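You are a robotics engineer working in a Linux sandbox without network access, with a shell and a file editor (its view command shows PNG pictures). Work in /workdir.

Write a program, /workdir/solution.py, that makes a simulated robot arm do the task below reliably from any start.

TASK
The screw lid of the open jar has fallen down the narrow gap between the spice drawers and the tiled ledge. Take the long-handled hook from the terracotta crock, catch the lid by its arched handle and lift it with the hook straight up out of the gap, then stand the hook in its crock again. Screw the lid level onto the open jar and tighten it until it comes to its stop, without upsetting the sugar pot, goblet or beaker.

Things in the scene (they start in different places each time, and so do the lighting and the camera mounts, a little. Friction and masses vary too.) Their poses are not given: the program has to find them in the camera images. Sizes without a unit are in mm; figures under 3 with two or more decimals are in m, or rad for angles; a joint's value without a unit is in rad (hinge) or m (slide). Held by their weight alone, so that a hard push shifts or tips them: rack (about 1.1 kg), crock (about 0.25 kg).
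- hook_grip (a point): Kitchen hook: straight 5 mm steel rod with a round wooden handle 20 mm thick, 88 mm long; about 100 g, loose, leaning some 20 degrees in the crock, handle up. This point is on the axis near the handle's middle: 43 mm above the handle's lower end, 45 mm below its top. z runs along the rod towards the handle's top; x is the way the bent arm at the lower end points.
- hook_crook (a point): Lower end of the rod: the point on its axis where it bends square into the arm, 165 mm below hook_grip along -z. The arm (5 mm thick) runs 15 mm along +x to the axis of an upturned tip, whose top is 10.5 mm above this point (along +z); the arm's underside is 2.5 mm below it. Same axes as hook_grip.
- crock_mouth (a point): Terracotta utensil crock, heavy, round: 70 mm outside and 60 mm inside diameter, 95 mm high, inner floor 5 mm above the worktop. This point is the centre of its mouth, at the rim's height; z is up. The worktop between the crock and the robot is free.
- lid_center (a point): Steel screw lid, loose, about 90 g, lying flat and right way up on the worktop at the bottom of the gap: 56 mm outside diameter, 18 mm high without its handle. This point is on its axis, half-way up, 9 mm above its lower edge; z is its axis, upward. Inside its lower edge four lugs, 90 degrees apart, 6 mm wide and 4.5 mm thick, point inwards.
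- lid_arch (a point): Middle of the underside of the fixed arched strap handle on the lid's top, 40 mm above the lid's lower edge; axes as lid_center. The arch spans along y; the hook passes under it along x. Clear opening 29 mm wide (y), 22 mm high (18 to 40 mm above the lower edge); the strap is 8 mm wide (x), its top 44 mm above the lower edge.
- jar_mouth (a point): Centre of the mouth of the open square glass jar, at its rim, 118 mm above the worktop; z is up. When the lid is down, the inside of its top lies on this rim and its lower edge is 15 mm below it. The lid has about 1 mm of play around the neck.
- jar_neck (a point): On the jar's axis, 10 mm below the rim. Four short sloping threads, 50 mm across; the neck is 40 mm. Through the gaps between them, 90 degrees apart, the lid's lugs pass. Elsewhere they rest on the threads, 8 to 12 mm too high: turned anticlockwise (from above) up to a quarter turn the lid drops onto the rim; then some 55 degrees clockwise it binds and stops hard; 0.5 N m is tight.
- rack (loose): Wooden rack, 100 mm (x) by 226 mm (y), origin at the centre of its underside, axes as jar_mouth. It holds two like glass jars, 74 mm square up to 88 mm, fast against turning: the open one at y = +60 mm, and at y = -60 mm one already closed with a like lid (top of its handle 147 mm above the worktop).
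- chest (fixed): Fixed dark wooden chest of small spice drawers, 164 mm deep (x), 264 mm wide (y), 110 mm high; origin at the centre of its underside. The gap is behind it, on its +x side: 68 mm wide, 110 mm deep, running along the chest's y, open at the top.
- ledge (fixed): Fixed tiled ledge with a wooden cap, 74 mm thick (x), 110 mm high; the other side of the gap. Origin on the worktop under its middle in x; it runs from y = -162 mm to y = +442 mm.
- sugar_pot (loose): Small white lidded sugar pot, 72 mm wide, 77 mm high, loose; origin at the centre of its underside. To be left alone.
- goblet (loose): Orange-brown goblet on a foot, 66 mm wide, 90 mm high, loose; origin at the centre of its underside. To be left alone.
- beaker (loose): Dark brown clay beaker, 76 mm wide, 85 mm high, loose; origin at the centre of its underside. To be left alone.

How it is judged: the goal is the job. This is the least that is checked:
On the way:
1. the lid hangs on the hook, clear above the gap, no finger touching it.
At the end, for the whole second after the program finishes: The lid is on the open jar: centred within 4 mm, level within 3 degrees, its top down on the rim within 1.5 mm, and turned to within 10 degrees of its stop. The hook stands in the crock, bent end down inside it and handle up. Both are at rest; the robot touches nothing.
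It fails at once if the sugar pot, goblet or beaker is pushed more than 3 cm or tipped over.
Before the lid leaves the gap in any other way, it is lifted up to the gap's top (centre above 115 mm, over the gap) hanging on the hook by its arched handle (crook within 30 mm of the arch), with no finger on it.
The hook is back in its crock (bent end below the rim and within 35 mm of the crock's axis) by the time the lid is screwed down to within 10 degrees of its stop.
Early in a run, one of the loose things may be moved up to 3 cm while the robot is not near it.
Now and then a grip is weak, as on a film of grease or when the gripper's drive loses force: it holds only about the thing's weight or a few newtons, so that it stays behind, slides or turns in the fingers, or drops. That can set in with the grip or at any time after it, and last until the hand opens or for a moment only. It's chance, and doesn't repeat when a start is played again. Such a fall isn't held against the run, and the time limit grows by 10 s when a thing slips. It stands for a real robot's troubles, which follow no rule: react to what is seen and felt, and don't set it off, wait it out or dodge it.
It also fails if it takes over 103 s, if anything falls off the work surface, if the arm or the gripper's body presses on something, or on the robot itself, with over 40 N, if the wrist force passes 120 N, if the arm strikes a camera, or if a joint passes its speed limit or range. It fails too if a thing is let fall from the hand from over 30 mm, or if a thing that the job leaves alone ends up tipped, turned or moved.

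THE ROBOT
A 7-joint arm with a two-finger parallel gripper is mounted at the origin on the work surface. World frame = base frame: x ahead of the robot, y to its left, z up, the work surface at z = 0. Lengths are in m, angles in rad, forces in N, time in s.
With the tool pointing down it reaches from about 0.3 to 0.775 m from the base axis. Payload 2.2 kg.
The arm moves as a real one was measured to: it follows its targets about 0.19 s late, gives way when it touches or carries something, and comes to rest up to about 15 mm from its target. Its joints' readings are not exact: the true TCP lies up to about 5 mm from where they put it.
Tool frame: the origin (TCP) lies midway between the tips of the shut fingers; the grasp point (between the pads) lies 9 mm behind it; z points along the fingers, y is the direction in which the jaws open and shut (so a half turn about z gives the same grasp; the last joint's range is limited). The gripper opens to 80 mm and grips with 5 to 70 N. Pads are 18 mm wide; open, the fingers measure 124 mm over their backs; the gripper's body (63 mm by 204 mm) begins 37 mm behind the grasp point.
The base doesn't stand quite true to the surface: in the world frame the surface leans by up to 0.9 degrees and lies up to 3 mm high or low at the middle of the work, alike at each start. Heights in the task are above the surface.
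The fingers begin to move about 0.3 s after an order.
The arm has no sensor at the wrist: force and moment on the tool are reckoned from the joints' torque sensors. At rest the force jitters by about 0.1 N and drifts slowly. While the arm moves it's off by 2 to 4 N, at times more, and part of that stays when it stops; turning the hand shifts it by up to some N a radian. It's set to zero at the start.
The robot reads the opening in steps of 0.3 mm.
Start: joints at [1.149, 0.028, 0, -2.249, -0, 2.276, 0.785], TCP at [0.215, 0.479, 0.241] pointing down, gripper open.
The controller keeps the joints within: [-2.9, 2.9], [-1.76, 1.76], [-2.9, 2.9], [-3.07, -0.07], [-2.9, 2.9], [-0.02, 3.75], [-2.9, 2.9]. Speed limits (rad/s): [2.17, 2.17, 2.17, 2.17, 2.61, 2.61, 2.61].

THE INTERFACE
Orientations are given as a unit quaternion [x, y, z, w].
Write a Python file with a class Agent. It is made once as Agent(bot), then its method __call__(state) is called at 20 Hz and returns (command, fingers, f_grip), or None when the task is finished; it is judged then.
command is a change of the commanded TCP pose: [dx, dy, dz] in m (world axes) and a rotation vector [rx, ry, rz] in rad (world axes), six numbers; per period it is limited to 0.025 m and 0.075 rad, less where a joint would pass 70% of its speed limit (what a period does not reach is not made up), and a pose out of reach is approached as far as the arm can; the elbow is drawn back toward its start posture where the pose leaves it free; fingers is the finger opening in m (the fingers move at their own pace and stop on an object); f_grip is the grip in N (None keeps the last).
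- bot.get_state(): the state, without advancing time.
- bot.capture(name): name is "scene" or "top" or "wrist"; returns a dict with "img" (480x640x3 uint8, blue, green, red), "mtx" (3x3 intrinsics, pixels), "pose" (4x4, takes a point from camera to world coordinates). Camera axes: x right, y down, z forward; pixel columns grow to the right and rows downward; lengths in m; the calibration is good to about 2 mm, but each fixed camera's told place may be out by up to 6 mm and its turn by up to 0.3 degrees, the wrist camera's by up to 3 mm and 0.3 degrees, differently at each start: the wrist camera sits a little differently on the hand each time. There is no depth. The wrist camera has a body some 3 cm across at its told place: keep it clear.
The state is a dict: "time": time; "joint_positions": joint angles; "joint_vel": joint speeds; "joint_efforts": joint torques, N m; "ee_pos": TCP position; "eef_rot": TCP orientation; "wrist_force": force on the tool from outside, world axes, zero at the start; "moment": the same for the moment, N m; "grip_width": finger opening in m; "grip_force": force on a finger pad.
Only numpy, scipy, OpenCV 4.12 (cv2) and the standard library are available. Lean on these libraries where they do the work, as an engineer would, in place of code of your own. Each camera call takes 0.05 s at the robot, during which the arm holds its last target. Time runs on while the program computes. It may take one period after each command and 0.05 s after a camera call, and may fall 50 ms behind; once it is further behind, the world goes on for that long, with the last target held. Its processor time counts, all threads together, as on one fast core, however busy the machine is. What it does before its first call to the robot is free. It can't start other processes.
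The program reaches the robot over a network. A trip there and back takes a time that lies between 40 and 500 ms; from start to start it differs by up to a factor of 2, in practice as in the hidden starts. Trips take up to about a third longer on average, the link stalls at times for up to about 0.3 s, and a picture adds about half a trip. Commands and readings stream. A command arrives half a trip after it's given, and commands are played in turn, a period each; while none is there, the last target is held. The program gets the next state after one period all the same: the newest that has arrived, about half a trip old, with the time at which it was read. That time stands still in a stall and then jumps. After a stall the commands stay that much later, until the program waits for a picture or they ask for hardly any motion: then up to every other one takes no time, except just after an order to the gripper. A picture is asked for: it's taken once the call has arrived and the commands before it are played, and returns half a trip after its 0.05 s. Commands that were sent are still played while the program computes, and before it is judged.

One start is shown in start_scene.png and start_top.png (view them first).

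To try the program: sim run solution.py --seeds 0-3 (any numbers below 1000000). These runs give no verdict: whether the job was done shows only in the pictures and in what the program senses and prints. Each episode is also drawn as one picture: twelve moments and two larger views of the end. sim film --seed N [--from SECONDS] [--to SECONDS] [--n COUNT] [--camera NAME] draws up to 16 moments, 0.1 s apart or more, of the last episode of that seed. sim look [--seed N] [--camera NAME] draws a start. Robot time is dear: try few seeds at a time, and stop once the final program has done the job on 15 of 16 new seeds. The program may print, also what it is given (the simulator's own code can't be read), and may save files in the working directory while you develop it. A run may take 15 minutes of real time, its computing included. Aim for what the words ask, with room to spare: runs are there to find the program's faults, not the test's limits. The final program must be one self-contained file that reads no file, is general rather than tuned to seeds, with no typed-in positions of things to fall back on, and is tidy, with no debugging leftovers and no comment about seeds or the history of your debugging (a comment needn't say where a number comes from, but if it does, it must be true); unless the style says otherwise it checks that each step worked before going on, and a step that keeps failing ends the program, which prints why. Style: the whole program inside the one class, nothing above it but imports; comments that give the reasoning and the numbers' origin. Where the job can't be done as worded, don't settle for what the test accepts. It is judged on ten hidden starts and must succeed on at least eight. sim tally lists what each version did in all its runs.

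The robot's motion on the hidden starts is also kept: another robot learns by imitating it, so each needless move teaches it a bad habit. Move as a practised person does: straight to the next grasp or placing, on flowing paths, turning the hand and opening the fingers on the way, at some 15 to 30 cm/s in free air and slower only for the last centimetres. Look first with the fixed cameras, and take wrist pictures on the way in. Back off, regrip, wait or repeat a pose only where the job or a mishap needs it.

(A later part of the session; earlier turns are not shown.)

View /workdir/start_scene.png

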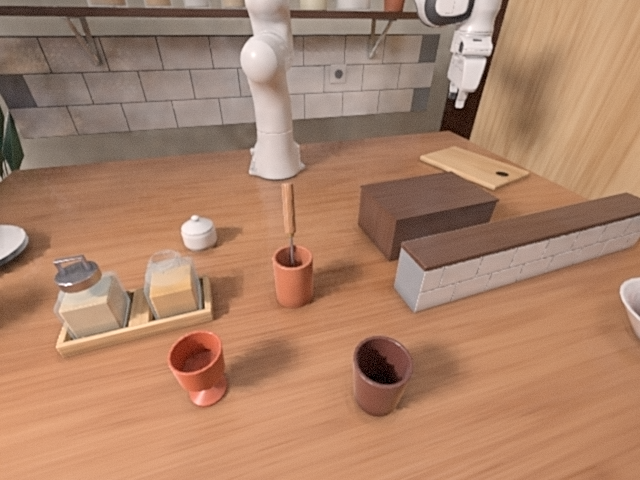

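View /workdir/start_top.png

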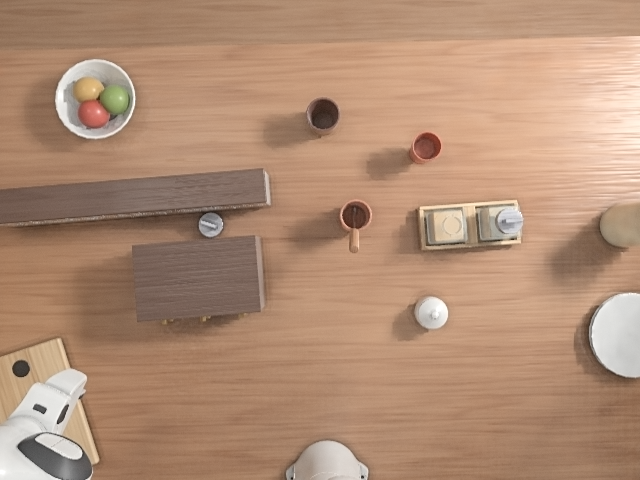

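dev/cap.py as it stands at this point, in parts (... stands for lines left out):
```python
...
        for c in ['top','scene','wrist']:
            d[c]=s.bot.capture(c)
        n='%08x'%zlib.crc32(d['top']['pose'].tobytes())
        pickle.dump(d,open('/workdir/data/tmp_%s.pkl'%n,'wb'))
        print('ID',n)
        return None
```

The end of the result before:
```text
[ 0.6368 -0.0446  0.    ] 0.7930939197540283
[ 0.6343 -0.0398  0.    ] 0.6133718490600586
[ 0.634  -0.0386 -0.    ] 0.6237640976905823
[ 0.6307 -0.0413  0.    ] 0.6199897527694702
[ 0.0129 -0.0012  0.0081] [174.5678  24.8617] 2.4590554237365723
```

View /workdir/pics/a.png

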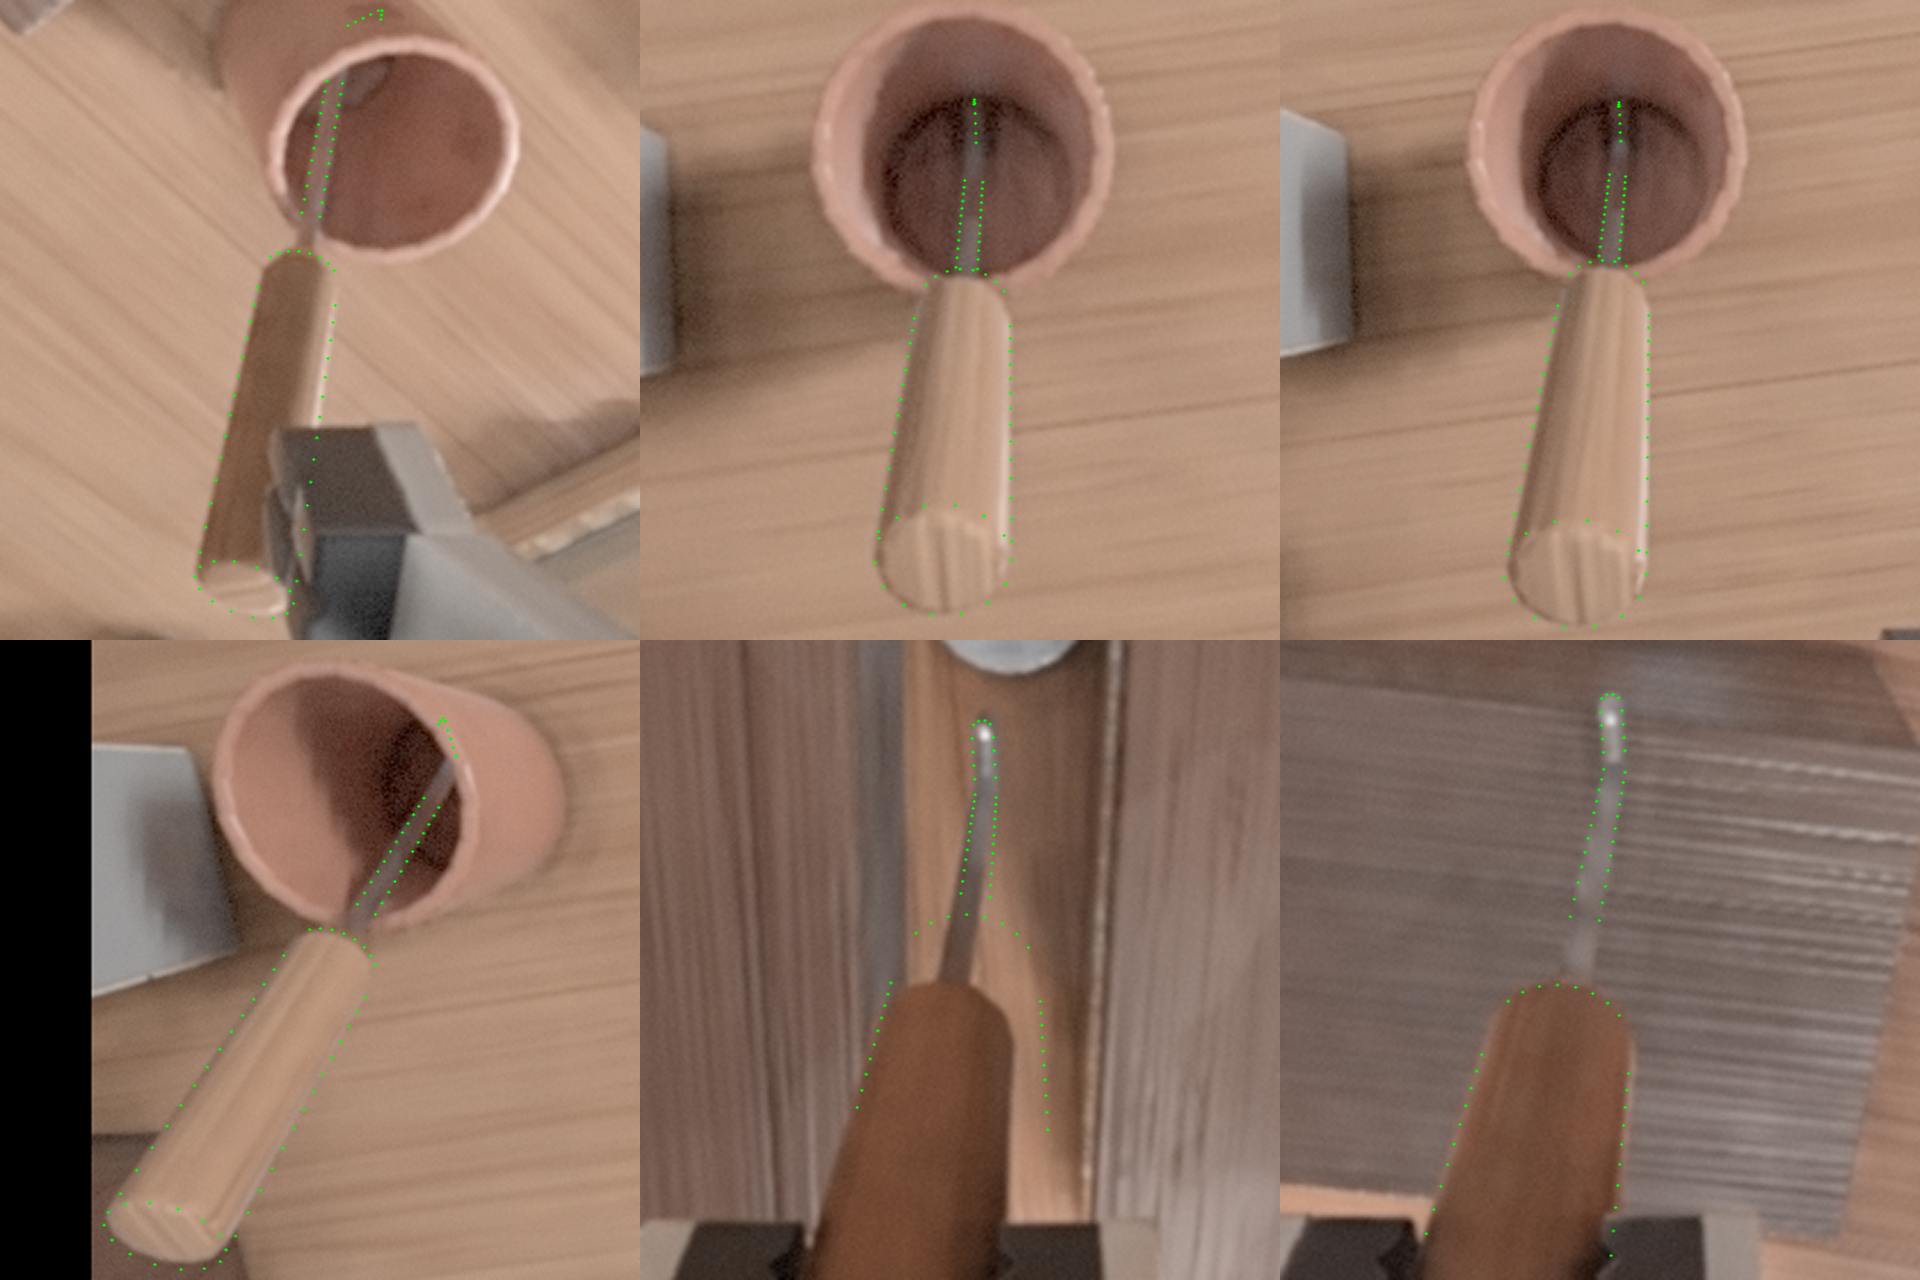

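```bash
cd /workdir/dev; cat > t3.py <<'E'
from t1 import *
ims=[]
for sd in (0,1,2):
    L,V,N=load('run_%d'%sd)
    for k,v in enumerate(V):
        if v['tool'] is None: continue
        i=[j for j,l in enumerate(L) if l[0]['time']>=v['t']][0]
        s0,s1=L[i-1][0],L[i][0];vel=lambda s:fk(s['joint_positions'])[2][:3]@s['joint_vel']
        print(sd,k,'dt %.3f'%(s1['time']-s0['time']),'pic-prev',(v['tool'][:3,3]-s0['ee_pos']).round(4),'next-pic',(s1['ee_pos']-v['tool'][:3,3]).round(4),'v0',vel(s0).round(3),'v1',vel(s1).round(3),'q3 %.2f'%s1['joint_positions'][2])
    k=[k for n,k,e in N if n=='mouth'][0];a,v=get(V[k],L);held,_=a.fit_held_lid(v);T=v['tool']@held
    E=np.vstack([a.line([x,y,.019],[x,y,.036],6) for x in(-.004,.004) for y in(-.0175,-.0145,.0145,.0175)])
    A=np.radians(np.arange(-15,15.1,1));s=a.support(v,E,T@a.upright(np.c_[np.zeros((31,3)),A]),.015);print(s.round(2),np.degrees(A[s.argmax()]))
    T=T@a.level([0,0,0],A[s.argmax()]);ims.append(zoom(v,[E@T[:3,:3].T+T[:3,3]],270,370,125,g=.7))
cv2.imwrite('../pics/a.png',tile(ims,3))
E
python3 t3.py
```

View /workdir/pics/a.png

```text
0 1 dt 0.225 pic-prev [ 0.0034 -0.004  -0.0016] next-pic [ 0.0005  0.0004 -0.0001] v0 [ 0.045 -0.06  -0.017] v1 [0.003 0.009 0.002] q3 -0.36
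0 2 dt 0.233 pic-prev [ 0.0009 -0.0003  0.0002] next-pic [ 0.0005 -0.0008  0.0004] v0 [ 0.011  0.004 -0.   ] v1 [ 0.006 -0.01   0.004] q3 0.16
0 3 dt 0.267 pic-prev [-0.0001 -0.0002  0.0136] next-pic [-0.     -0.0001  0.0003] v0 [-0.     0.     0.126] v1 [-0.001 -0.001 -0.001] q3 0.08
0 4 dt 0.267 pic-prev [ 0.0107 -0.0058 -0.0026] next-pic [0.0011 0.     0.    ] v0 [ 0.102 -0.08  -0.019] v1 [ 0.005 -0.     0.006] q3 -0.13
0 6 dt 0.850 pic-prev [ 0.003   0.0308 -0.0232] next-pic [-0. -0. -0.] v0 [-0.012  0.203 -0.123] v1 [0.002 0.001 0.002] q3 -0.06
0 7 dt 0.425 pic-prev [0.0025 0.0038 0.0019] next-pic [-0.0001 -0.0003  0.0003] v0 [0.015 0.024 0.004] v1 [-0.001 -0.004  0.006] q3 -0.21
0 8 dt 0.225 pic-prev [-0.0003  0.0001  0.0063] next-pic [-0.0005  0.0001 -0.0006] v0 [-0.006  0.003  0.091] v1 [-0.008  0.002 -0.013] q3 -0.10
heldlid [0.0003 0.0015 0.0072] [ 0.0005 -0.0001  0.0049] 0.6792
[0.35 0.37 0.37 0.42 0.45 0.44 0.39 0.33 0.26 0.21 0.22 0.23 0.18 0.15 0.19 0.22 0.23 0.25 0.3  0.31 0.29 0.3  0.24 0.18 0.2  0.23 0.23 0.22 0.21 0.18 0.17] -11.0
1 1 dt 0.250 pic-prev [ 0.0043 -0.0045 -0.0019] next-pic [ 0.0006  0.     -0.0001] v0 [ 0.051 -0.071 -0.019] v1 [0.004 0.004 0.004] q3 -0.22
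1 2 dt 0.242 pic-prev [ 0.0017 -0.0002 -0.0007] next-pic [ 0.0006 -0.001   0.0003] v0 [ 0.013  0.013 -0.009] v1 [ 0.007 -0.013  0.003] q3 0.13
1 3 dt 0.250 pic-prev [0.0001 0.0002 0.0099] next-pic [-0.      0.      0.0004] v0 [0.002 0.002 0.115] v1 [-0.002 -0.001  0.   ] q3 0.04
1 4 dt 0.250 pic-prev [ 0.0056 -0.0053 -0.0015] next-pic [0.0011 0.0013 0.    ] v0 [ 0.058 -0.081 -0.011] v1 [0.007 0.021 0.003] q3 -0.23
1 6 dt 0.558 pic-prev [ 0.003   0.0276 -0.0206] next-pic [0.0004 0.0002 0.0004] v0 [-0.011  0.195 -0.123] v1 [0.002 0.001 0.002] q3 0.09
1 7 dt 0.242 pic-prev [0.0021 0.0023 0.0008] next-pic [0.0006 0.0007 0.0008] v0 [0.018 0.015 0.007] v1 [0.004 0.001 0.01 ] q3 -0.25
1 8 dt 0.250 pic-prev [-0.0003  0.      0.0084] next-pic [-0.0003 -0.     -0.0002] v0 [-0.002  0.001  0.109] v1 [-0.003  0.002 -0.004] q3 -0.11
heldlid [ 0.0009 -0.0015  0.0037] [ 0.0008 -0.0007  0.0048] 0.6366
[0.26 0.28 0.28 0.26 0.22 0.18 0.16 0.1  0.06 0.08 0.12 0.13 0.12 0.15 0.21 0.25 0.28 0.32 0.37 0.41 0.44 0.46 0.49 0.49 0.5  0.45 0.42 0.41 0.39 0.37 0.35] 9.0
2 1 dt 0.292 pic-prev [ 0.0087 -0.0093 -0.002 ] next-pic [ 0.001   0.0002 -0.0002] v0 [ 0.082 -0.106 -0.015] v1 [0.003 0.009 0.001] q3 -0.29
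2 2 dt 0.292 pic-prev [ 0.0036  0.0017 -0.0014] next-pic [ 0.002  -0.0006 -0.0019] v0 [0.004 0.042 0.009] v1 [ 0.017 -0.009 -0.017] q3 0.04
2 3 dt 0.300 pic-prev [0.0003 0.0001 0.0136] next-pic [-0.     -0.      0.0003] v0 [0.    0.001 0.128] v1 [-0.    -0.001 -0.001] q3 0.00
2 4 dt 0.417 pic-prev [ 0.0302 -0.0256 -0.0048] next-pic [ 0.0019  0.0011 -0.0001] v0 [ 0.167 -0.17  -0.007] v1 [0.008 0.02  0.006] q3 -0.19
2 6 dt 0.692 pic-prev [ 0.0021  0.0282 -0.0207] next-pic [0.0001 0.     0.0001] v0 [-0.039  0.184 -0.12 ] v1 [-0.     0.001  0.   ] q3 0.00
2 7 dt 0.342 pic-prev [0.0035 0.0028 0.0009] next-pic [0.0007 0.0007 0.0009] v0 [ 0.018  0.008 -0.004] v1 [0.002 0.001 0.01 ] q3 -0.25
2 8 dt 0.467 pic-prev [-0.0002  0.0011  0.0403] next-pic [-0.0003  0.0004  0.0002] v0 [ 0.005 -0.     0.177] v1 [-0.001  0.001 -0.001] q3 -0.07
heldlid [-0.0001  0.0008  0.004 ] [ 0.0004 -0.0007  0.0044] 0.6783
[0.16 0.16 0.15 0.15 0.2  0.25 0.28 0.29 0.28 0.24 0.19 0.16 0.16 0.16 0.18 0.19 0.17 0.15 0.17 0.2  0.26 0.3  0.32 0.34 0.31 0.28 0.28 0.27 0.26 0.27 0.28] 8.0
```

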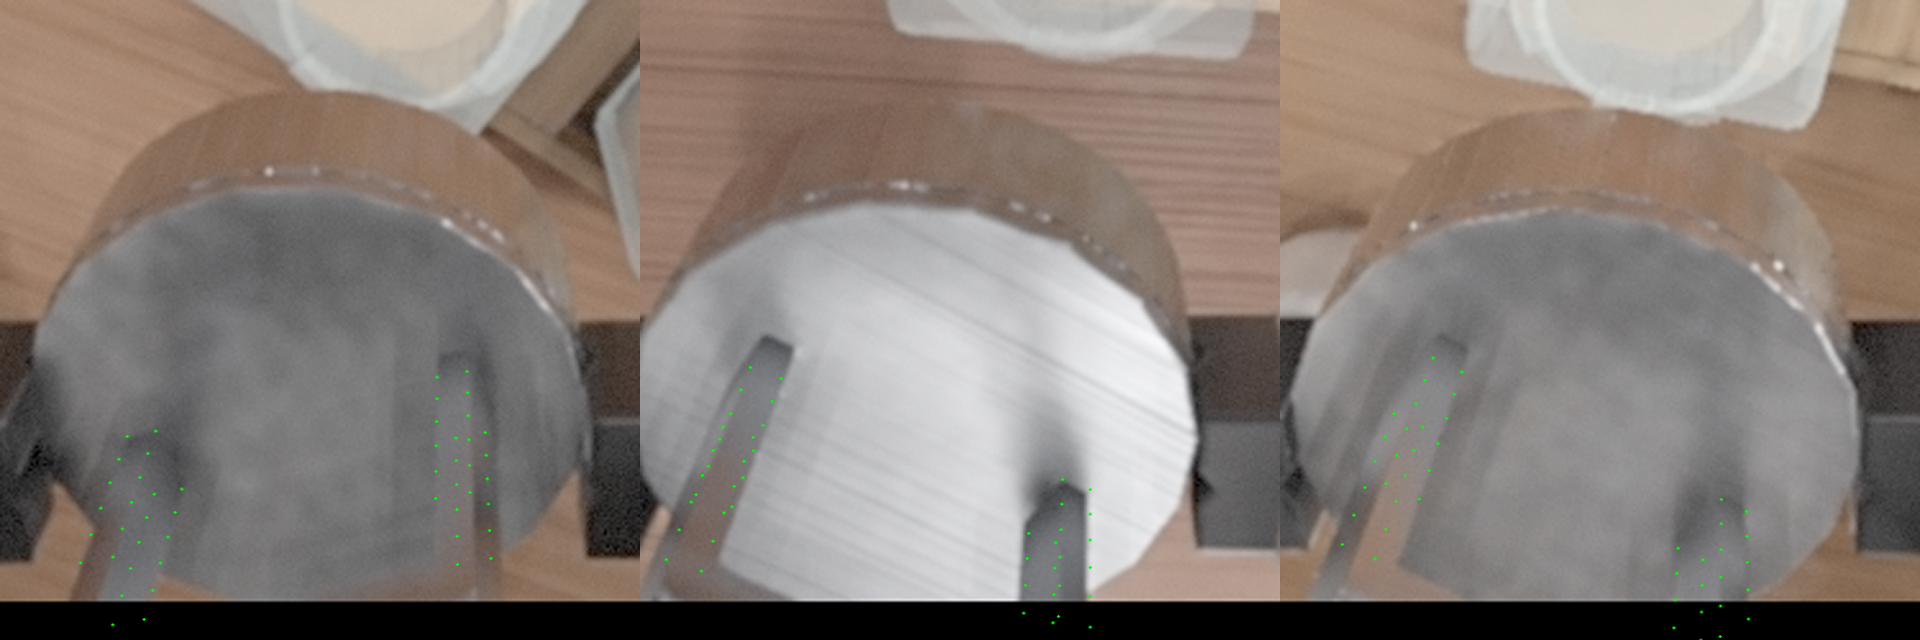

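```bash
cd /workdir; cp solution.py dev/sol_v1.py; python3 - <<'E'
s=open('solution.py').read()
def rep(a,b,new):
    global s
    i=s.index(a);j=s.index(b,i) if b else len(s);s=s[:i]+new+s[j:]
s=s.replace("from collections import deque","from collections import Counter, deque")
s=s.replace('''    def note(self, *a):
        pass

''','')
s=s.replace('''    DT = 0.05''','''    class Dropped(Exception):
        pass

    DT = 0.05''')
s=s.replace("self.trips, self.late, self.pace = [], 0.0, 0.0","self.trips, self.late, self.pace = [], 0.0, 0.0\n        self.held = None")
rep("    def move(","    # ------------------------------------------------------------------ vision tools",'''    def move(self, *legs, until=None, turn=1.2):
        points, times = [self.coords(self.ref)], [0.0]
        for pose, speed in legs:
            points.append(self.coords(pose if self.held is None else pose @ np.linalg.inv(self.held)))
            d = points[-1] - points[-2]
            times.append(times[-1] + max(np.linalg.norm(d[:3]) / speed, np.linalg.norm(d[3:5]) / 0.6,
                                         np.linalg.norm(d[3:]) / turn, 1e-3))
        n = int(np.clip(max(speed for _, speed in legs) / 0.025, 3, 10))
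        window = np.hanning(n + 2)[1:-1]
        clock = np.arange(2 - n, times[-1] / self.DT + n) * self.DT
        path = [np.convolve(np.interp(clock, times, c), window / window.sum(), "valid") for c in np.transpose(points)]
        for p in np.transpose(path):
            self.ref = self.shifted(self.down(p[:3], p[5]), [0, 0, 0, p[3], p[4]])
            if (yield from self.wait(self.DT, until)):
                return True
        return False

    def wait(self, seconds, until=None):
        for _ in range(round(seconds / self.DT)):
            yield
            if self.held is not None and self.state["grip_width"] < self.width - 0.008:
                raise self.Dropped()
            if until and until():
                return True
        return False

    def settle(self, tolerance, seconds):
        yield from self.wait(seconds, lambda: np.linalg.norm(((self.tool - self.ref) @ self.held)[:3, 3]) < tolerance)

    def rise_of(self, read, threshold):
        past = deque([read()] * 14, 14)

        def risen():
            past.append(read())
            return past[-1] - np.median(list(past)[:6]) > threshold
        return risen

    def feel(self, *legs, force=3.0):
        touched = self.rise_of(lambda: self.state["wrist_force"][2], force)
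        self.stiff[2] = 0
        return (yield from self.move(*legs, until=touched)) or (yield from self.wait(0.4, touched))

    def weak(self):
        return self.state["grip_force"] < 0.8 * self.GRIP

    def grasp(self, thing, width):
        self.fingers = 0.0
        yield from self.wait(0.3)
        yield from self.wait(1.2, lambda: not self.weak())
        yield from self.wait(0.05)
        self.held, self.width = np.linalg.solve(self.tool, thing), self.state["grip_width"]
        return abs(self.width - width) < 0.003 and not self.weak()

    def release(self, opening):
        self.held, self.fingers = None, opening
        self.stiff[:] = 0
        yield from self.wait(1.5, lambda: self.state["grip_width"] > min(self.width + 0.008, opening - 0.002))
        self.stiff[:] = 1

''')
s=s.replace("self.fingers, self.grip = 0.08, 70.0","self.fingers = 0.08").replace("self.fingers, self.grip","self.fingers, self.GRIP")
s=s.replace("FAST, NEAR, SLOW, TURN = 0.28, 0.12, 0.035, 1.2","FAST, NEAR, SLOW = 0.28, 0.13, 0.04\n    GRIP = 70.0")
s=s.replace('''    def coords(self, T):''','''    def up(self, T, dz):
        return self.shifted(T, [0, 0, dz])

    def coords(self, T):''')
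rep("    def steel_discs","",'''    @staticmethod
    def scan(score, *axes):
        X = np.stack(np.meshgrid(*axes), -1).reshape(-1, len(axes))
        scores = score(X)
        return X[scores.argmax()], scores.max()

    def steel_discs(self, view, centre, reach, res, count=1):
        peaks = self.locate(view, np.add(centre, [0, 0, .018]), reach, res, lambda f: f[..., 1], .036, self.disc(.028, .007), count=count)
        return [(p - [0, 0, .018], score) for p, _, score in peaks]

    def find_gap(self, top):
        walls = np.vstack([self.line([x, -.08, .11], [x, .08, .11], 10) for x in (-.198, -.034, .034, .108)])
        trials = []
        for lid, contrast in self.steel_discs(top, [.5, 0, 0], (.28, .6), .003, count=4):
            x, score = self.scan(lambda X: self.support(top, walls, self.upright(X)),
                                 lid[0] + np.linspace(-.008, .008, 5), lid[1], 0, np.radians(np.arange(-30, 31)))
            trials.append((score * contrast, lid, x))
        quality, lid, x = max(trials, key=lambda t: t[0])
        if quality < 0.1:
            raise self.GiveUp("no lid is seen in the gap")
        gap = self.level(x[:3], x[3])
        chest = self.rectangle(.164, .264, .11, 10, 14) - [.116, 0, 0]
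        x, _ = self.scan(lambda X: self.support(top, chest, gap @ self.upright(X)), 0, np.arange(-.13, .13, .002), 0, 0)
        return gap @ self.frame(x[:3]), lid

    def fit_gap(self, view, gap):
        walls = np.vstack([self.line([x, -.08, .11], [x, .08, .11], 12) for x in (-.198, -.034, .034, .108)])
        x, _ = self.scan(lambda X: self.support(view, walls, gap @ self.upright(X)),
                         np.arange(-.008, .0081, .0005), 0, (-.002, .001, .004), np.arange(-.04, .041, .008))
        return gap @ self.level([x[0], 0, 0], x[3])

    def fit_lid(self, view, guess, reach, rise=0.0):
        (pos, contrast), = self.steel_discs(view, guess, reach, .001)
        top, strap = self.arc(.028, .018, 40), self.rectangle(.008, .035, .044, 3, 12)
        ray = (view["pose"][:3, 3] - pos) / (view["pose"][2, 3] - pos[2])
        place = lambda X: self.upright(np.c_[pos + X[:, 2:3] * ray + X[:, :3] * [1, 1, 0], X[:, 3]])
        x, score = self.fit(lambda X: self.support(view, top, place(X), .1), np.zeros(4), [.003, .003, rise, 0], 15)
        turns = np.radians(np.arange(0, 180, 2))
        s, _ = self.scan(lambda X: self.support(view, strap, place(X), .015), x[0] + np.array([-.001, 0, .001]), x[1] + np.array([-.001, 0, .001]), x[2], turns)
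        s, _ = self.fit(lambda X: self.support(view, strap, place(X), .015), s, [.001, .001, 0, .06], 10)
        return place(np.r_[x[:3], s[3]][None])[0] if contrast > 0.1 and score > 0.3 else None

    def leaning(self, X):
        azimuth, lean = X[:, 3], X[:, 4]
        r = .0273 - .0875 * np.tan(lean)
        return self.frames(X[:, :3] + np.c_[r * np.cos(azimuth), r * np.sin(azimuth), .0075 + 0 * r],
                           Rot.from_euler("ZY", np.c_[azimuth + np.pi, -lean]))

    def find_crocks(self, view, centre, reach, count=1):
        rim = np.vstack([self.arc(r, .095, 24) for r in (.03, .035)])
        peaks = self.locate(view, [*centre[:2], .095], reach, .003, lambda f: f[..., 2], .05, self.disc(.035, .012), count=count)
        fits = [self.fit(lambda X: self.support(view, rim, self.upright(X)), [*p[:2], 0, 0], [.012, .012, 0, 0], 14) for p, _, _ in peaks]
        return [x[:3] for x, score in fits if score > 0.4]

    def find_hook(self, view, crocks):
        sides = np.vstack([self.line([0, s * r, a], [0, s * r, b], 8) for s in (1, -1) for r, a, b in ((.0025, .02, .1), (.0096, .125, .205))])
        trials = [self.scan(lambda X: self.support(view, sides, self.leaning(X)), *crock, np.radians(np.arange(0, 360, 2)), (.38, .44, .5))
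                  for crock in crocks]
        if not trials:
            return None
        x = max(trials, key=lambda t: t[1])[0]
        eye = np.linalg.solve(self.leaning(x[None])[0], view["pose"][:, 3])[:3]
        edges = np.vstack([self.tube([0, 0, .02], [0, 0, .1], .0025, eye, 8), self.tube([0, 0, .124], [0, 0, .208], .0096, eye, 12), self.arc(.0093, .21, 12)])
        x, score = self.fit(lambda X: self.support(view, edges, self.leaning(X)) - (X[:, 4] - .435) ** 2 * 3, [*x[:4], .435], [.001, .001, 0, .08, .14])
        return x if score > 0.42 else None

    def fit_held_hook(self, view):
        hook = view["tool"] @ self.held
        eye = np.linalg.solve(hook, view["pose"][:, 3])[:3]
        toward = np.arctan2(eye[1], eye[0])
        facing = self.level([0, 0, 0], toward)
        hook, eye = hook @ facing, eye @ facing[:3, :3]
        pads = np.linalg.solve(self.held, [0, 0, -.009, 1])[2]
        handle = np.vstack([self.tube([0, 0, .126], [0, 0, pads - .015], .0096, eye, 8), self.arc(.0096, .122, 12, 0, 1.1)])
        rod = self.tube([0, 0, 0], [0, 0, .08], .0025, eye, 8)
        arm = np.vstack([self.tube([.002, 0, 0], [.015, 0, 0], .0025, np.array([0, 0, 1]), 4), self.arc(.0025, 0, 4, 0, 1.2) + [.015, 0, 0]])
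        steel = lambda edges, T: self.support(view, edges, T) + self.contrast(view, edges, T, 1, .05)
        steps = np.arange(-.005, .0051, .0004)
        end, score = self.scan(lambda X: self.support(view, handle, hook @ self.upright(X)) + steel(rod, hook @ self.upright(X)) / 4, steps, steps, 0, 0)
        shaft = lambda X: hook @ self.frames(end[:3] + X[:, :3] * [1, 1, 0], Rot.from_euler("yx", X[:, :2] / [-.122, .122]))
        bend = lambda X: shaft(X) @ self.upright(X[:, [2, 2, 2, 3]])
        x, tip = self.scan(lambda X: (steel(rod, shaft(X)) + 2 * steel(arm, bend(X))) / 6 - .1 * abs(np.sin((X[:, 3] + toward) / 2)) - 4 * abs(X[:, 0]),
                           np.arange(-.008, .0081, .0007), (-.0006, 0, .0006), 0, np.radians(np.arange(-180, 180, 8)))
        return np.linalg.solve(view["tool"], bend(x[None])[0]), score, tip

    def find_jar(self, top):
        def jars(x, y):
            d = np.maximum(abs(x), abs(abs(y) - .06)) - .037
            return d < 0, (d > 0) & (d < .03)
        (pos, yaw, contrast), = self.locate(top, [.5, 0, .088], (.28, .6), .005, lambda f: f @ [.5, 1, 0], .14, jars, np.radians(np.arange(-40, 41, 5)))
        edges = np.vstack([self.rectangle(.1, .226, .018, 10, 20), self.arc(.028, .121, 30) - [0, .06, 0]])
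        x, score = self.fit(lambda X: self.support(top, edges, self.upright(X)), [*pos[:2], 0, yaw], [.012, .018, 0, .1], 30)
        if score < 0.45:
            raise self.GiveUp("the rack is not seen")
        return self.level(x[:3], x[3]) @ self.frame([0, .06, self.RIM])

    def fit_mouth(self, view, guess):
        kernel = cv2.getStructuringElement(cv2.MORPH_ELLIPSE, (9, 9))
        ridges = lambda f: np.minimum(cv2.morphologyEx(f[..., 0].copy(), cv2.MORPH_TOPHAT, kernel) / .025, 1)
        ring = lambda x, y: (abs(np.hypot(x, y) - .019) < .0007, abs(abs(np.hypot(x, y) - .019) - .0022) < .0005)
        (pos, _, contrast), = self.locate(view, guess, .03, .0005, ridges, .024, ring)
        rim = np.vstack([self.arc(.02, 0, 48), self.arc(.018, 0, 48)[:, ::-1]])
        ray = (view["pose"][:3, 3] - pos) / (view["pose"][2, 3] - pos[2])
        place = lambda X: self.upright(np.c_[pos + X[:, 2:3] * ray + X * [1, 1, 0], 0 * X[:, 0]])
        x, score = self.fit(lambda X: self.contrast(view, rim, place(X), 0, .01), np.zeros(3), [.0015, .0015, .007])
        return place(x[None])[0, :3, 3] if score > 0.3 else None

    def fit_held_lid(self, view):
        lid = view["tool"] @ self.held
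        front = self.yaw_of(view["tool"]) - self.yaw_of(lid)
        edges = np.vstack([self.arc(.028, .018, 60, front, 2.3), self.arc(.028, 0, 24, front, .7)])
        place = lambda X: lid @ self.upright(np.c_[X, 0 * X[:, 0]])
        x, score = self.fit(lambda X: self.support(view, edges, place(X)), np.zeros(3), [.005, .005, .005], 35)
        return np.linalg.solve(view["tool"], place(x[None])[0]) if score > 0.5 else None

    def lid_hangs(self, view):
        below = (view["tool"] @ self.held @ [.0075, 0, -.0375, 1])[:3]
        (_, hanging), = self.steel_discs(view, below, .015, .002)
        (_, lying), = self.steel_discs(view, [*below[:2], 0], .04, .002)
        return hanging > max(0.15, lying)

    # ------------------------------------------------------------------ the job

    def run(self):
        self.home = self.tool
        self.mount = np.linalg.solve(self.tool, self.bot.capture("wrist")["pose"])
        top = self.look("top")
        self.gap, spot = self.find_gap(top)
        self.lid, self.in_gap = self.fit_lid(top, spot, .006), True
        self.stand = self.find_hook(top, self.find_crocks(top, [.5, 0], (.28, .6), count=3))
        if self.lid is None or self.stand is None:
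            raise self.GiveUp("the lid or the hook is not seen")
        step, tries = self.take_hook, Counter()
        while step:
            tries[step] += 1
            if tries[step] > 5:
                raise self.GiveUp(f"{step.__name__} keeps failing")
            try:
                step = yield from step()
            except self.Dropped:
                step = self.take_stock

    def take_stock(self):
        raise self.GiveUp("dropped")
        yield

    def take_hook(self):
        grip = lambda back: self.leaning(self.stand[None])[0] @ self.down([0, 0, .171 + back], 0)
        self.fingers = 0.045
        yield from self.move((grip(.075), self.FAST))
        view = self.look("wrist")
        stand = self.find_hook(view, self.find_crocks(view, self.stand, .045))
        if stand is None:
            return self.take_stock
        moved, self.stand = np.linalg.norm(self.leaning(stand[None])[0] @ [0, 0, .246, 1] - grip(.075)[:, 3]), stand
        if moved > 0.045:
            return self.take_hook
        yield from self.move((grip(.052), self.NEAR), (grip(0), .09))
        hook = self.leaning(stand[None])[0]
        if (yield from self.grasp(hook, .019)):
            return self.catch_lid
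        yield from self.release(0.045)
        return self.take_hook

    def hook_start(self):
        options = []
        for yaw in self.yaw_of(self.lid) + np.array([0, np.pi]):
            start = self.level(self.lid[:3, 3], yaw) @ self.frame([-.0265, 0, .025])
            across = np.linalg.solve(self.gap, start)[0, 3]
            room = .034 - .0025 - abs(across)
            hand = self.coords(start @ np.linalg.inv(self.held))
            wrist = abs(hand[5] - np.arctan2(hand[1], hand[0]) - np.pi / 4)
            cost = abs(hand[5] - self.coords(self.ref)[5]) + 600 * max(0, .005 - room) + 100 * (wrist > 2.6)
            options.append((cost, self.shifted(start, -self.gap[:3, 0] * np.sign(across) * max(0, .005 - room) / 2)))
        return min(options, key=lambda o: o[0])[1]

    def centred(self, hook):
        return self.shifted(hook, -self.gap[:3, 0] * np.linalg.solve(self.gap, hook @ [.0075, 0, 0, 1])[0])

    def touch_lid(self, hook, *legs):
        touched = yield from self.feel(*legs, (self.up(hook, .008), .08), (self.up(hook, -.025), .03), force=2.5)
        height = (self.tool @ self.held)[2, 3] + .0045 - hook[2, 3]
        self.aim(self.up(hook, height) @ np.linalg.inv(self.held))
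        self.stiff[2] = 1
        yield from self.wait(0.25)
        yield from self.settle(.0015, .6)
        return height if touched else None

    def catch_lid(self):
        hook = self.ref @ self.held
        legs = [(self.up(self.hook_start(), .115), self.FAST)]
        if hook[2, 3] < .1:
            out = self.level(self.stand[:3], self.yaw_of(hook)) @ self.frame([-.0075, 0, .14])
            legs = [(hook @ self.frame([0, 0, .03]), self.NEAR), (out, .22)] + legs
        if (yield from self.move(*legs, until=self.weak)):
            return self.return_hook
        yield from self.wait(0.1)
        view = self.look("wrist")
        self.held, score, tip = self.fit_held_hook(view)
        lid = self.fit_lid(view, self.lid[:3, 3], .045)
        if lid is None:
            return self.catch_lid
        self.gap = self.fit_gap(view, self.shifted(self.gap, self.gap[:3, 0] * (self.gap[:3, 0] @ (lid - self.lid)[:3, 3])))
        self.lid = lid
        start = self.hook_start()
        if np.linalg.norm(self.twist(start, self.ref @ self.held)[3:]) > .6:
            return self.catch_lid
        height = yield from self.touch_lid(start, (self.centred(self.up(start, .09)), self.NEAR), (self.up(start, .04), self.NEAR))
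        if height is None or abs(height) > .009 or self.weak():
            yield from self.move((self.up(start, .04), .08), (self.centred(self.up(start, .14)), .2))
            return self.return_hook
        under = self.level(lid[:3, 3], self.yaw_of(start)) @ self.frame([-.003, 0, .025 + height])
        yield from self.move((under, self.SLOW))
        yield from self.settle(.002, .5)
        yield from self.move((self.up(under, .018), .05), (self.centred(self.up(under, .04)), .09), (self.centred(self.up(under, .155)), .16))
        return self.lay_lid if self.lid_hangs(self.look("wrist")) else self.catch_lid

    def lay_lid(self):
        spot = (self.gap @ [-.11, -.055, self.WALL_TOP, 1])[:3]
        now = self.coords(self.ref)[5]
        yaw = self.yaw_of(self.ref @ self.held) + np.clip(.3 - now, -.8, .8)
        rest = self.level(spot, yaw) @ self.frame([-.0075, 0, .025])
        height = yield from self.touch_lid(rest, (self.up(rest, .04), .2))
        self.lid, self.in_gap = self.level(spot + [0, 0, np.clip(height or 0, -.004, .004)], yaw), False
        free = self.ref @ self.held @ self.frame([-.033, 0, 0])
        return self.return_hook((free, .07), (free @ self.frame([-.005, 0, .04]), self.NEAR))

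    def return_hook(self, *legs):
        yaw = np.arctan2(self.stand[1], self.stand[0])
        over = lambda z: self.level(self.stand[:3], yaw) @ self.frame([-.0075, 0, z])
        yield from self.move(*legs, (over(.17), self.FAST))
        view = self.look("wrist")
        if self.lid_hangs(view):
            return self.lay_lid
        crocks = self.find_crocks(view, self.stand, .04)
        if not crocks:
            return self.return_hook
        self.stand = np.r_[crocks[0], yaw + np.pi, .40]
        stand = self.leaning(self.stand[None])[0]
        yield from self.feel((over(.085), .18), (stand @ self.frame([0, 0, .02]), .16), (self.up(stand, .001), .06), force=6)
        yield from self.release(0.045)
        if self.in_gap:
            return self.take_hook
        return self.take_lid((self.ref @ self.frame([0, 0, -.065]), .18))

    def grip_yaw(self, lid, pos):
        middle = np.arctan2(pos[1], pos[0]) + .3
        return middle + self.wrap(lid - middle, np.pi / 2)

    def take_lid(self, *legs):
        spot = self.lid[:3, 3]
        yaw = self.grip_yaw(self.yaw_of(self.lid), spot - [0, .2, 0])
        self.fingers = .08
        above = self.down(spot + [0, 0, .075], yaw)
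        yield from self.move(*legs, (self.shifted(above, [0, -.07, .04]), self.FAST), (above, self.FAST))
        top = self.look("top")
        view = self.look("wrist")
        seen = self.find_hook(top, self.find_crocks(top, self.stand, .03))
        if seen is None:
            return self.take_stock
        self.jar = self.shifted(self.find_jar(top), (self.stand - seen)[:3])
        lid = self.fit_lid(view, spot, .045)
        if lid is None:
            return self.take_stock
        grip = self.down(lid[:3, 3] + [0, 0, .005], yaw + self.wrap(self.yaw_of(lid) - yaw, np.pi / 2))
        yield from self.move((self.up(grip, .04), self.NEAR), (self.up(grip, .012), .09), (grip, .05))
        yield from self.wait(0.1)
        if (yield from self.grasp(lid, .0553)):
            return self.seat_lid
        yield from self.release(0.08)
        return self.take_lid

    def seat_lid(self):
        lid = self.ref @ self.held
        offset = self.yaw_of(lid) - self.yaw_of(self.ref)
        yaw = self.grip_yaw(self.yaw_of(self.jar) + np.radians(53) - offset, self.jar[:3, 3] + [0, -.1, 0])
        watch = self.level(self.jar[:3, 3] + [0, 0, .028] - .045 * np.array([np.cos(yaw), np.sin(yaw), 0]), yaw + offset)
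        over = lambda k: self.up(self.shifted(lid, k * self.twist(watch, lid) * [1, 1, 0, 0, 0, 1]), .235 - lid[2, 3])
        yield from self.move((self.up(lid, .03), .15), (over(.22), self.FAST), (over(.8), self.FAST), (self.up(watch, .03), .22), (watch, .12))
        yield from self.wait(0.2)
        view = self.look("wrist")
        mouth, held = self.fit_mouth(view, self.jar[:3, 3]), self.fit_held_lid(view)
        if mouth is None or held is None:
            raise self.GiveUp("no mouth")
        self.held = held
        self.jar[:3, 3] = mouth
        seat = self.level(mouth - [0, 0, .015], yaw + offset)
        off = lambda: self.twist(self.tool @ self.held, seat)
        yield from self.move((self.up(seat, .03), .09), (self.up(seat, .0185), .025))
        yield from self.wait(0.25)
        yield from self.wait(1.2, lambda: np.linalg.norm(off()[:2]) < .0006)
        yield from self.feel((self.up(seat, -.012), .025))
        if off()[2] > .013:
            centre = self.ref
            for k in range(160):
                r, a = .0008 + .003 * k / 160, k * 2 * np.pi / 32
                self.ref = self.shifted(centre, [r * np.cos(a), r * np.sin(a), 0])
                if (yield from self.wait(self.DT, lambda: off()[2] < .0125)):
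                    break
            self.stiff[:] = 0
            yield from self.feel((self.up(self.ref @ self.held, -.02), .025))
        self.stiff[:] = 0
        if off()[2] > .005:
            yield from self.move((self.ref @ self.held @ self.level([0, 0, -.004], 1.7), .05), turn=.5, until=lambda: off()[2] < .005)
            yield from self.feel((self.up(self.ref @ self.held, -.02), .025))
        return self.tighten

    def tighten(self):
        lid = self.ref @ self.held
        short = np.radians(35) + self.wrap(self.yaw_of(lid) - self.yaw_of(self.jar) - np.radians(35), np.pi / 2)
        press = (self.tool @ self.held)[2, 3] - .025 - lid[2, 3]
        turned = lambda left, dz: self.up(lid @ self.level([0, 0, 0], left - short), dz)
        moment = lambda: self.state["moment"][2]
        tight = self.rise_of(moment, .35)
        stopped = ((yield from self.move((turned(np.radians(30), 0), .07), (turned(np.radians(6), press), .07), turn=.8, until=tight))
                   or (yield from self.move((turned(np.radians(-9), press), .07), turn=.12, until=tight)))
        self.aim(self.up(self.tool, .001))
        yield from self.release(.08)
        yield from self.move((self.up(self.ref, .07), .16))
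        view = self.look("wrist")
        self.lid = self.fit_lid(view, self.jar[:3, 3] - [0, 0, .011], .01, .012)
''')
s=s.replace('''        step, tries = self.take_hook, Counter()
        while step:
            tries[step] += 1
            if tries[step] > 5:''','''        step, tries = self.take_hook, Counter()
        while step:
            tries[step.__name__] += 1
            if tries[step.__name__] > 5:''').replace("step = yield from step()","step = yield from (step() if callable(step) else step)")
open('solution.py','w').write(s)
E
cat > dev/wrap.txt <<'E'


import pickle as _pk, zlib as _zl, traceback as _tb, inspect as _in, sys as _sy
_Base = Agent
def _fmt(x):
    if isinstance(x,np.ndarray) and x.shape==(4,4): return '<%s yaw %.1f>'%(x[:3,3],np.degrees(np.arctan2(x[1,0],x[0,0])))
    if isinstance(x,(float,np.floating)): return '%.4g'%x
    if isinstance(x,(tuple,list)): return '('+', '.join(map(_fmt,x))+')'
    return getattr(x,'__name__',None) or str(x)
class Agent(_Base):
    rec=None
    def __init__(s, bot):
        super().__init__(bot); s.L=[]; s.V=[]; s.N=[]; s.id=None; s.sc=[]
        np.set_printoptions(precision=4, suppress=True, linewidth=200)
    def look(s, name):
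        v=super().look(name); v['n']=len(s.V)
        s.V.append(dict(img=v['img'],mtx=v['mtx'],pose=v['pose'],name=name,t=s.state['time'],tool=v.get('tool'),held=s.held))
        if s.id is None: s.id='%08x'%_zl.crc32(v['pose'].tobytes()); print('ID',s.id)
        return v
    def gradients(s,v,e,T):
        if s.rec: s.N.append((s.rec,v['n'],e@T[0,:3,:3].T+T[0,:3,3]))
        return _Base.gradients(v,e,T)
    def _best(s,score,r):
        s.rec=s.cur; score(r[0][None]); s.rec=None; s.sc.append(round(float(r[1]),2)); return r
    def fit(s,score,*a,**k): return s._best(score,_Base.fit(score,*a,**k))
    def scan(s,score,*a,**k): return s._best(score,_Base.scan(score,*a,**k))
    def locate(s,*a,**k):
        r=super().locate(*a,**k); s.sc.append('L%.2f'%r[0][2]); return r
    def __call__(s, st):
        try: r=super().__call__(st)
        except Exception: print(_tb.format_exc()); r=None
        s.L.append((s.state,s.ref,s.sent,s.held))
        w=s.held is not None and s.weak()
        if w!=getattr(s,'_w',False): print('%.2f WEAK'%st['time'],w,st['grip_force']); s._w=w
        if r is None: _pk.dump((s.L,s.V,s.N),open('/workdir/data/tmp_%s.pkl'%s.id,'wb'))
        return r
def _wrapv(n):
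    f=getattr(_Base,n)
    def g(s,*a,**k):
        s.cur=n; s.sc=[]; h=s.held; r=f(s,*a,**k); print('%.2f   %s'%(s.state['time'],n),_fmt(r),*s.sc,_fmt(h) if 'held' in n else ''); return r
    setattr(Agent,n,g)
def _wrapg(n):
    f=getattr(_Base,n)
    def g(s,*a,**k):
        r=yield from f(s,*a,**k); x=''
        if n in('feel',) : x=_fmt(s.tool@s.held if s.held is not None else s.tool)
        if n=='tighten' and s.lid is not None: x='final %s rel %.1f'%(s.lid[:3,3]-s.jar[:3,3]+[0,0,.015],np.degrees(s.wrap(s.yaw_of(s.lid)-s.yaw_of(s.jar),np.pi/2)))
        print('%.2f %s ->'%(s.state['time'],n),_fmt(r),x); return r
    g.__name__=n; setattr(Agent,n,g)
for _n,_f in list(vars(_Base).items()):
    if _in.isgeneratorfunction(_f):
        if _n not in('move','wait','settle','run','release'): _wrapg(_n)
    elif _n.startswith(('find_','fit_','lid_')) and callable(_f): _wrapv(_n)
E
cd dev; cat > t1.py <<'E'
from u import *
exec(open('../solution.py').read()+open('wrap.txt').read())
class B:
    def capture(s,n): return dict(s.v)
    def get_state(s): return s.st
def get(v,L):
    b=B();b.v=v;b.st=L[0][0];a=Agent(b);a.ref=np.eye(4);a.id=1
    if v.get('tool') is not None:a.mount=np.linalg.solve(v['tool'],v['pose'])
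    a.held=v.get('held');return a,a.look(v.get('name','top'))
E
cat > t4.py <<'E'
from t1 import *
import time
ims=[]
for sd in (0,1,2):
    L,V,N=load('run_%d'%sd)
    a,v=get(V[1],L);c=N[3][2].mean((0,1));x=a.find_hook(v,a.find_crocks(v,c,.045));ims.append(zoom(v,[n[2] for n in a.N[-1:]],295,230,130,480))
    for k in (2,4):
        a,v=get(V[k],L);a.held=np.linalg.solve(a.frame(L[0][0]['ee_pos']*0),a.down([0,0,.171],0)).copy();a.held[0,3]=-.002
        t=time.process_time();a.fit_held_hook(v);print(time.process_time()-t);ims.append(zoom(v,[n[2] for n in a.N],290,280,110,480));a.lid_hangs(v)
    a,v=get(V[3],L);a.lid_hangs(v)
    a,v=get(V[6],L);c=[e for n,k,e in N if k==6][-1][:40].mean((0,1))-[0,0,.018];a.fit_lid(v,c,.045);ims.append(zoom(v,[n[2] for n in a.N],*np.int32(pr(v,c+[0,0,.02])),90,480))
cv2.imwrite('../pics/a.png',tile(ims,4))
E
python3 t4.py
```

View /workdir/pics/a.png

```text
0.29   find_crocks ([ 0.6336 -0.0378  0.    ]) L0.17 0.58 
0.29   find_hook [ 0.6343 -0.0382  0.      3.0422  0.447 ] 0.64 0.68 
0.29   fit_held_hook (<[-0.0127  0.0004  0.171 ] yaw -1.0>, 1.13, 0.6676) 1.13 0.67 <[-0.002  0.     0.171] yaw 0.0>
0.08801198899999996
0.29   lid_hangs False L0.15 L0.52 
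0.29   fit_held_hook (<[-0.0014  0.0024  0.171 ] yaw -177.0>, 0.7446, 0.5549) 0.74 0.55 <[-0.002  0.     0.171] yaw 0.0>
0.08533022499999987
0.29   lid_hangs False L0.00 L0.03 
0.29   lid_hangs True L0.38 L0.23 
0.29   fit_lid <[0.451  0.1913 0.109 ] yaw 34.3> L0.42 0.52 0.65 0.66 
0.34   find_crocks ([ 0.5905 -0.0451  0.    ]) L0.20 0.54 
0.34   find_hook [ 0.5915 -0.0461  0.      2.8143  0.4538] 0.6 0.58 
0.34   fit_held_hook (<[-0.0059 -0.0022  0.171 ] yaw -1.0>, 0.9508, 0.542) 0.95 0.54 <[-0.002  0.     0.171] yaw 0.0>
0.09175111899999999
0.34   lid_hangs False L0.07 L0.39 
0.34   fit_held_hook (<[-0.0063 -0.0016  0.171 ] yaw -1.0>, 0.7968, 0.656) 0.8 0.66 <[-0.002  0.     0.171] yaw 0.0>
0.06494566599999985
0.34   lid_hangs False L0.01 L0.04 
0.34   lid_hangs True L0.36 L0.18 
0.34   fit_lid <[0.4646 0.2459 0.1086] yaw 162.3> L0.22 0.55 0.75 0.76 
0.42   find_crocks ([ 0.6395 -0.0265 -0.    ]) L0.28 0.65 
0.42   find_hook [ 0.6402 -0.027  -0.      2.6871  0.4342] 0.66 0.62 
0.42   fit_held_hook (<[-0.0106 -0.0017  0.171 ] yaw -1.0>, 0.8832, 0.6993) 0.88 0.7 <[-0.002  0.     0.171] yaw 0.0>
0.07721219799999979
0.42   lid_hangs False L0.05 L0.56 
0.42   fit_held_hook (<[-0.0087 -0.0009  0.171 ] yaw -1.0>, 0.7562, 0.6951) 0.76 0.7 <[-0.002  0.     0.171] yaw 0.0>
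0.07756018300000012
0.42   lid_hangs False L0.01 L0.08 
0.42   lid_hangs True L0.48 L0.23 
0.42   fit_lid <[0.4438 0.1818 0.1078] yaw 149.9> L0.37 0.52 0.6 0.63
```

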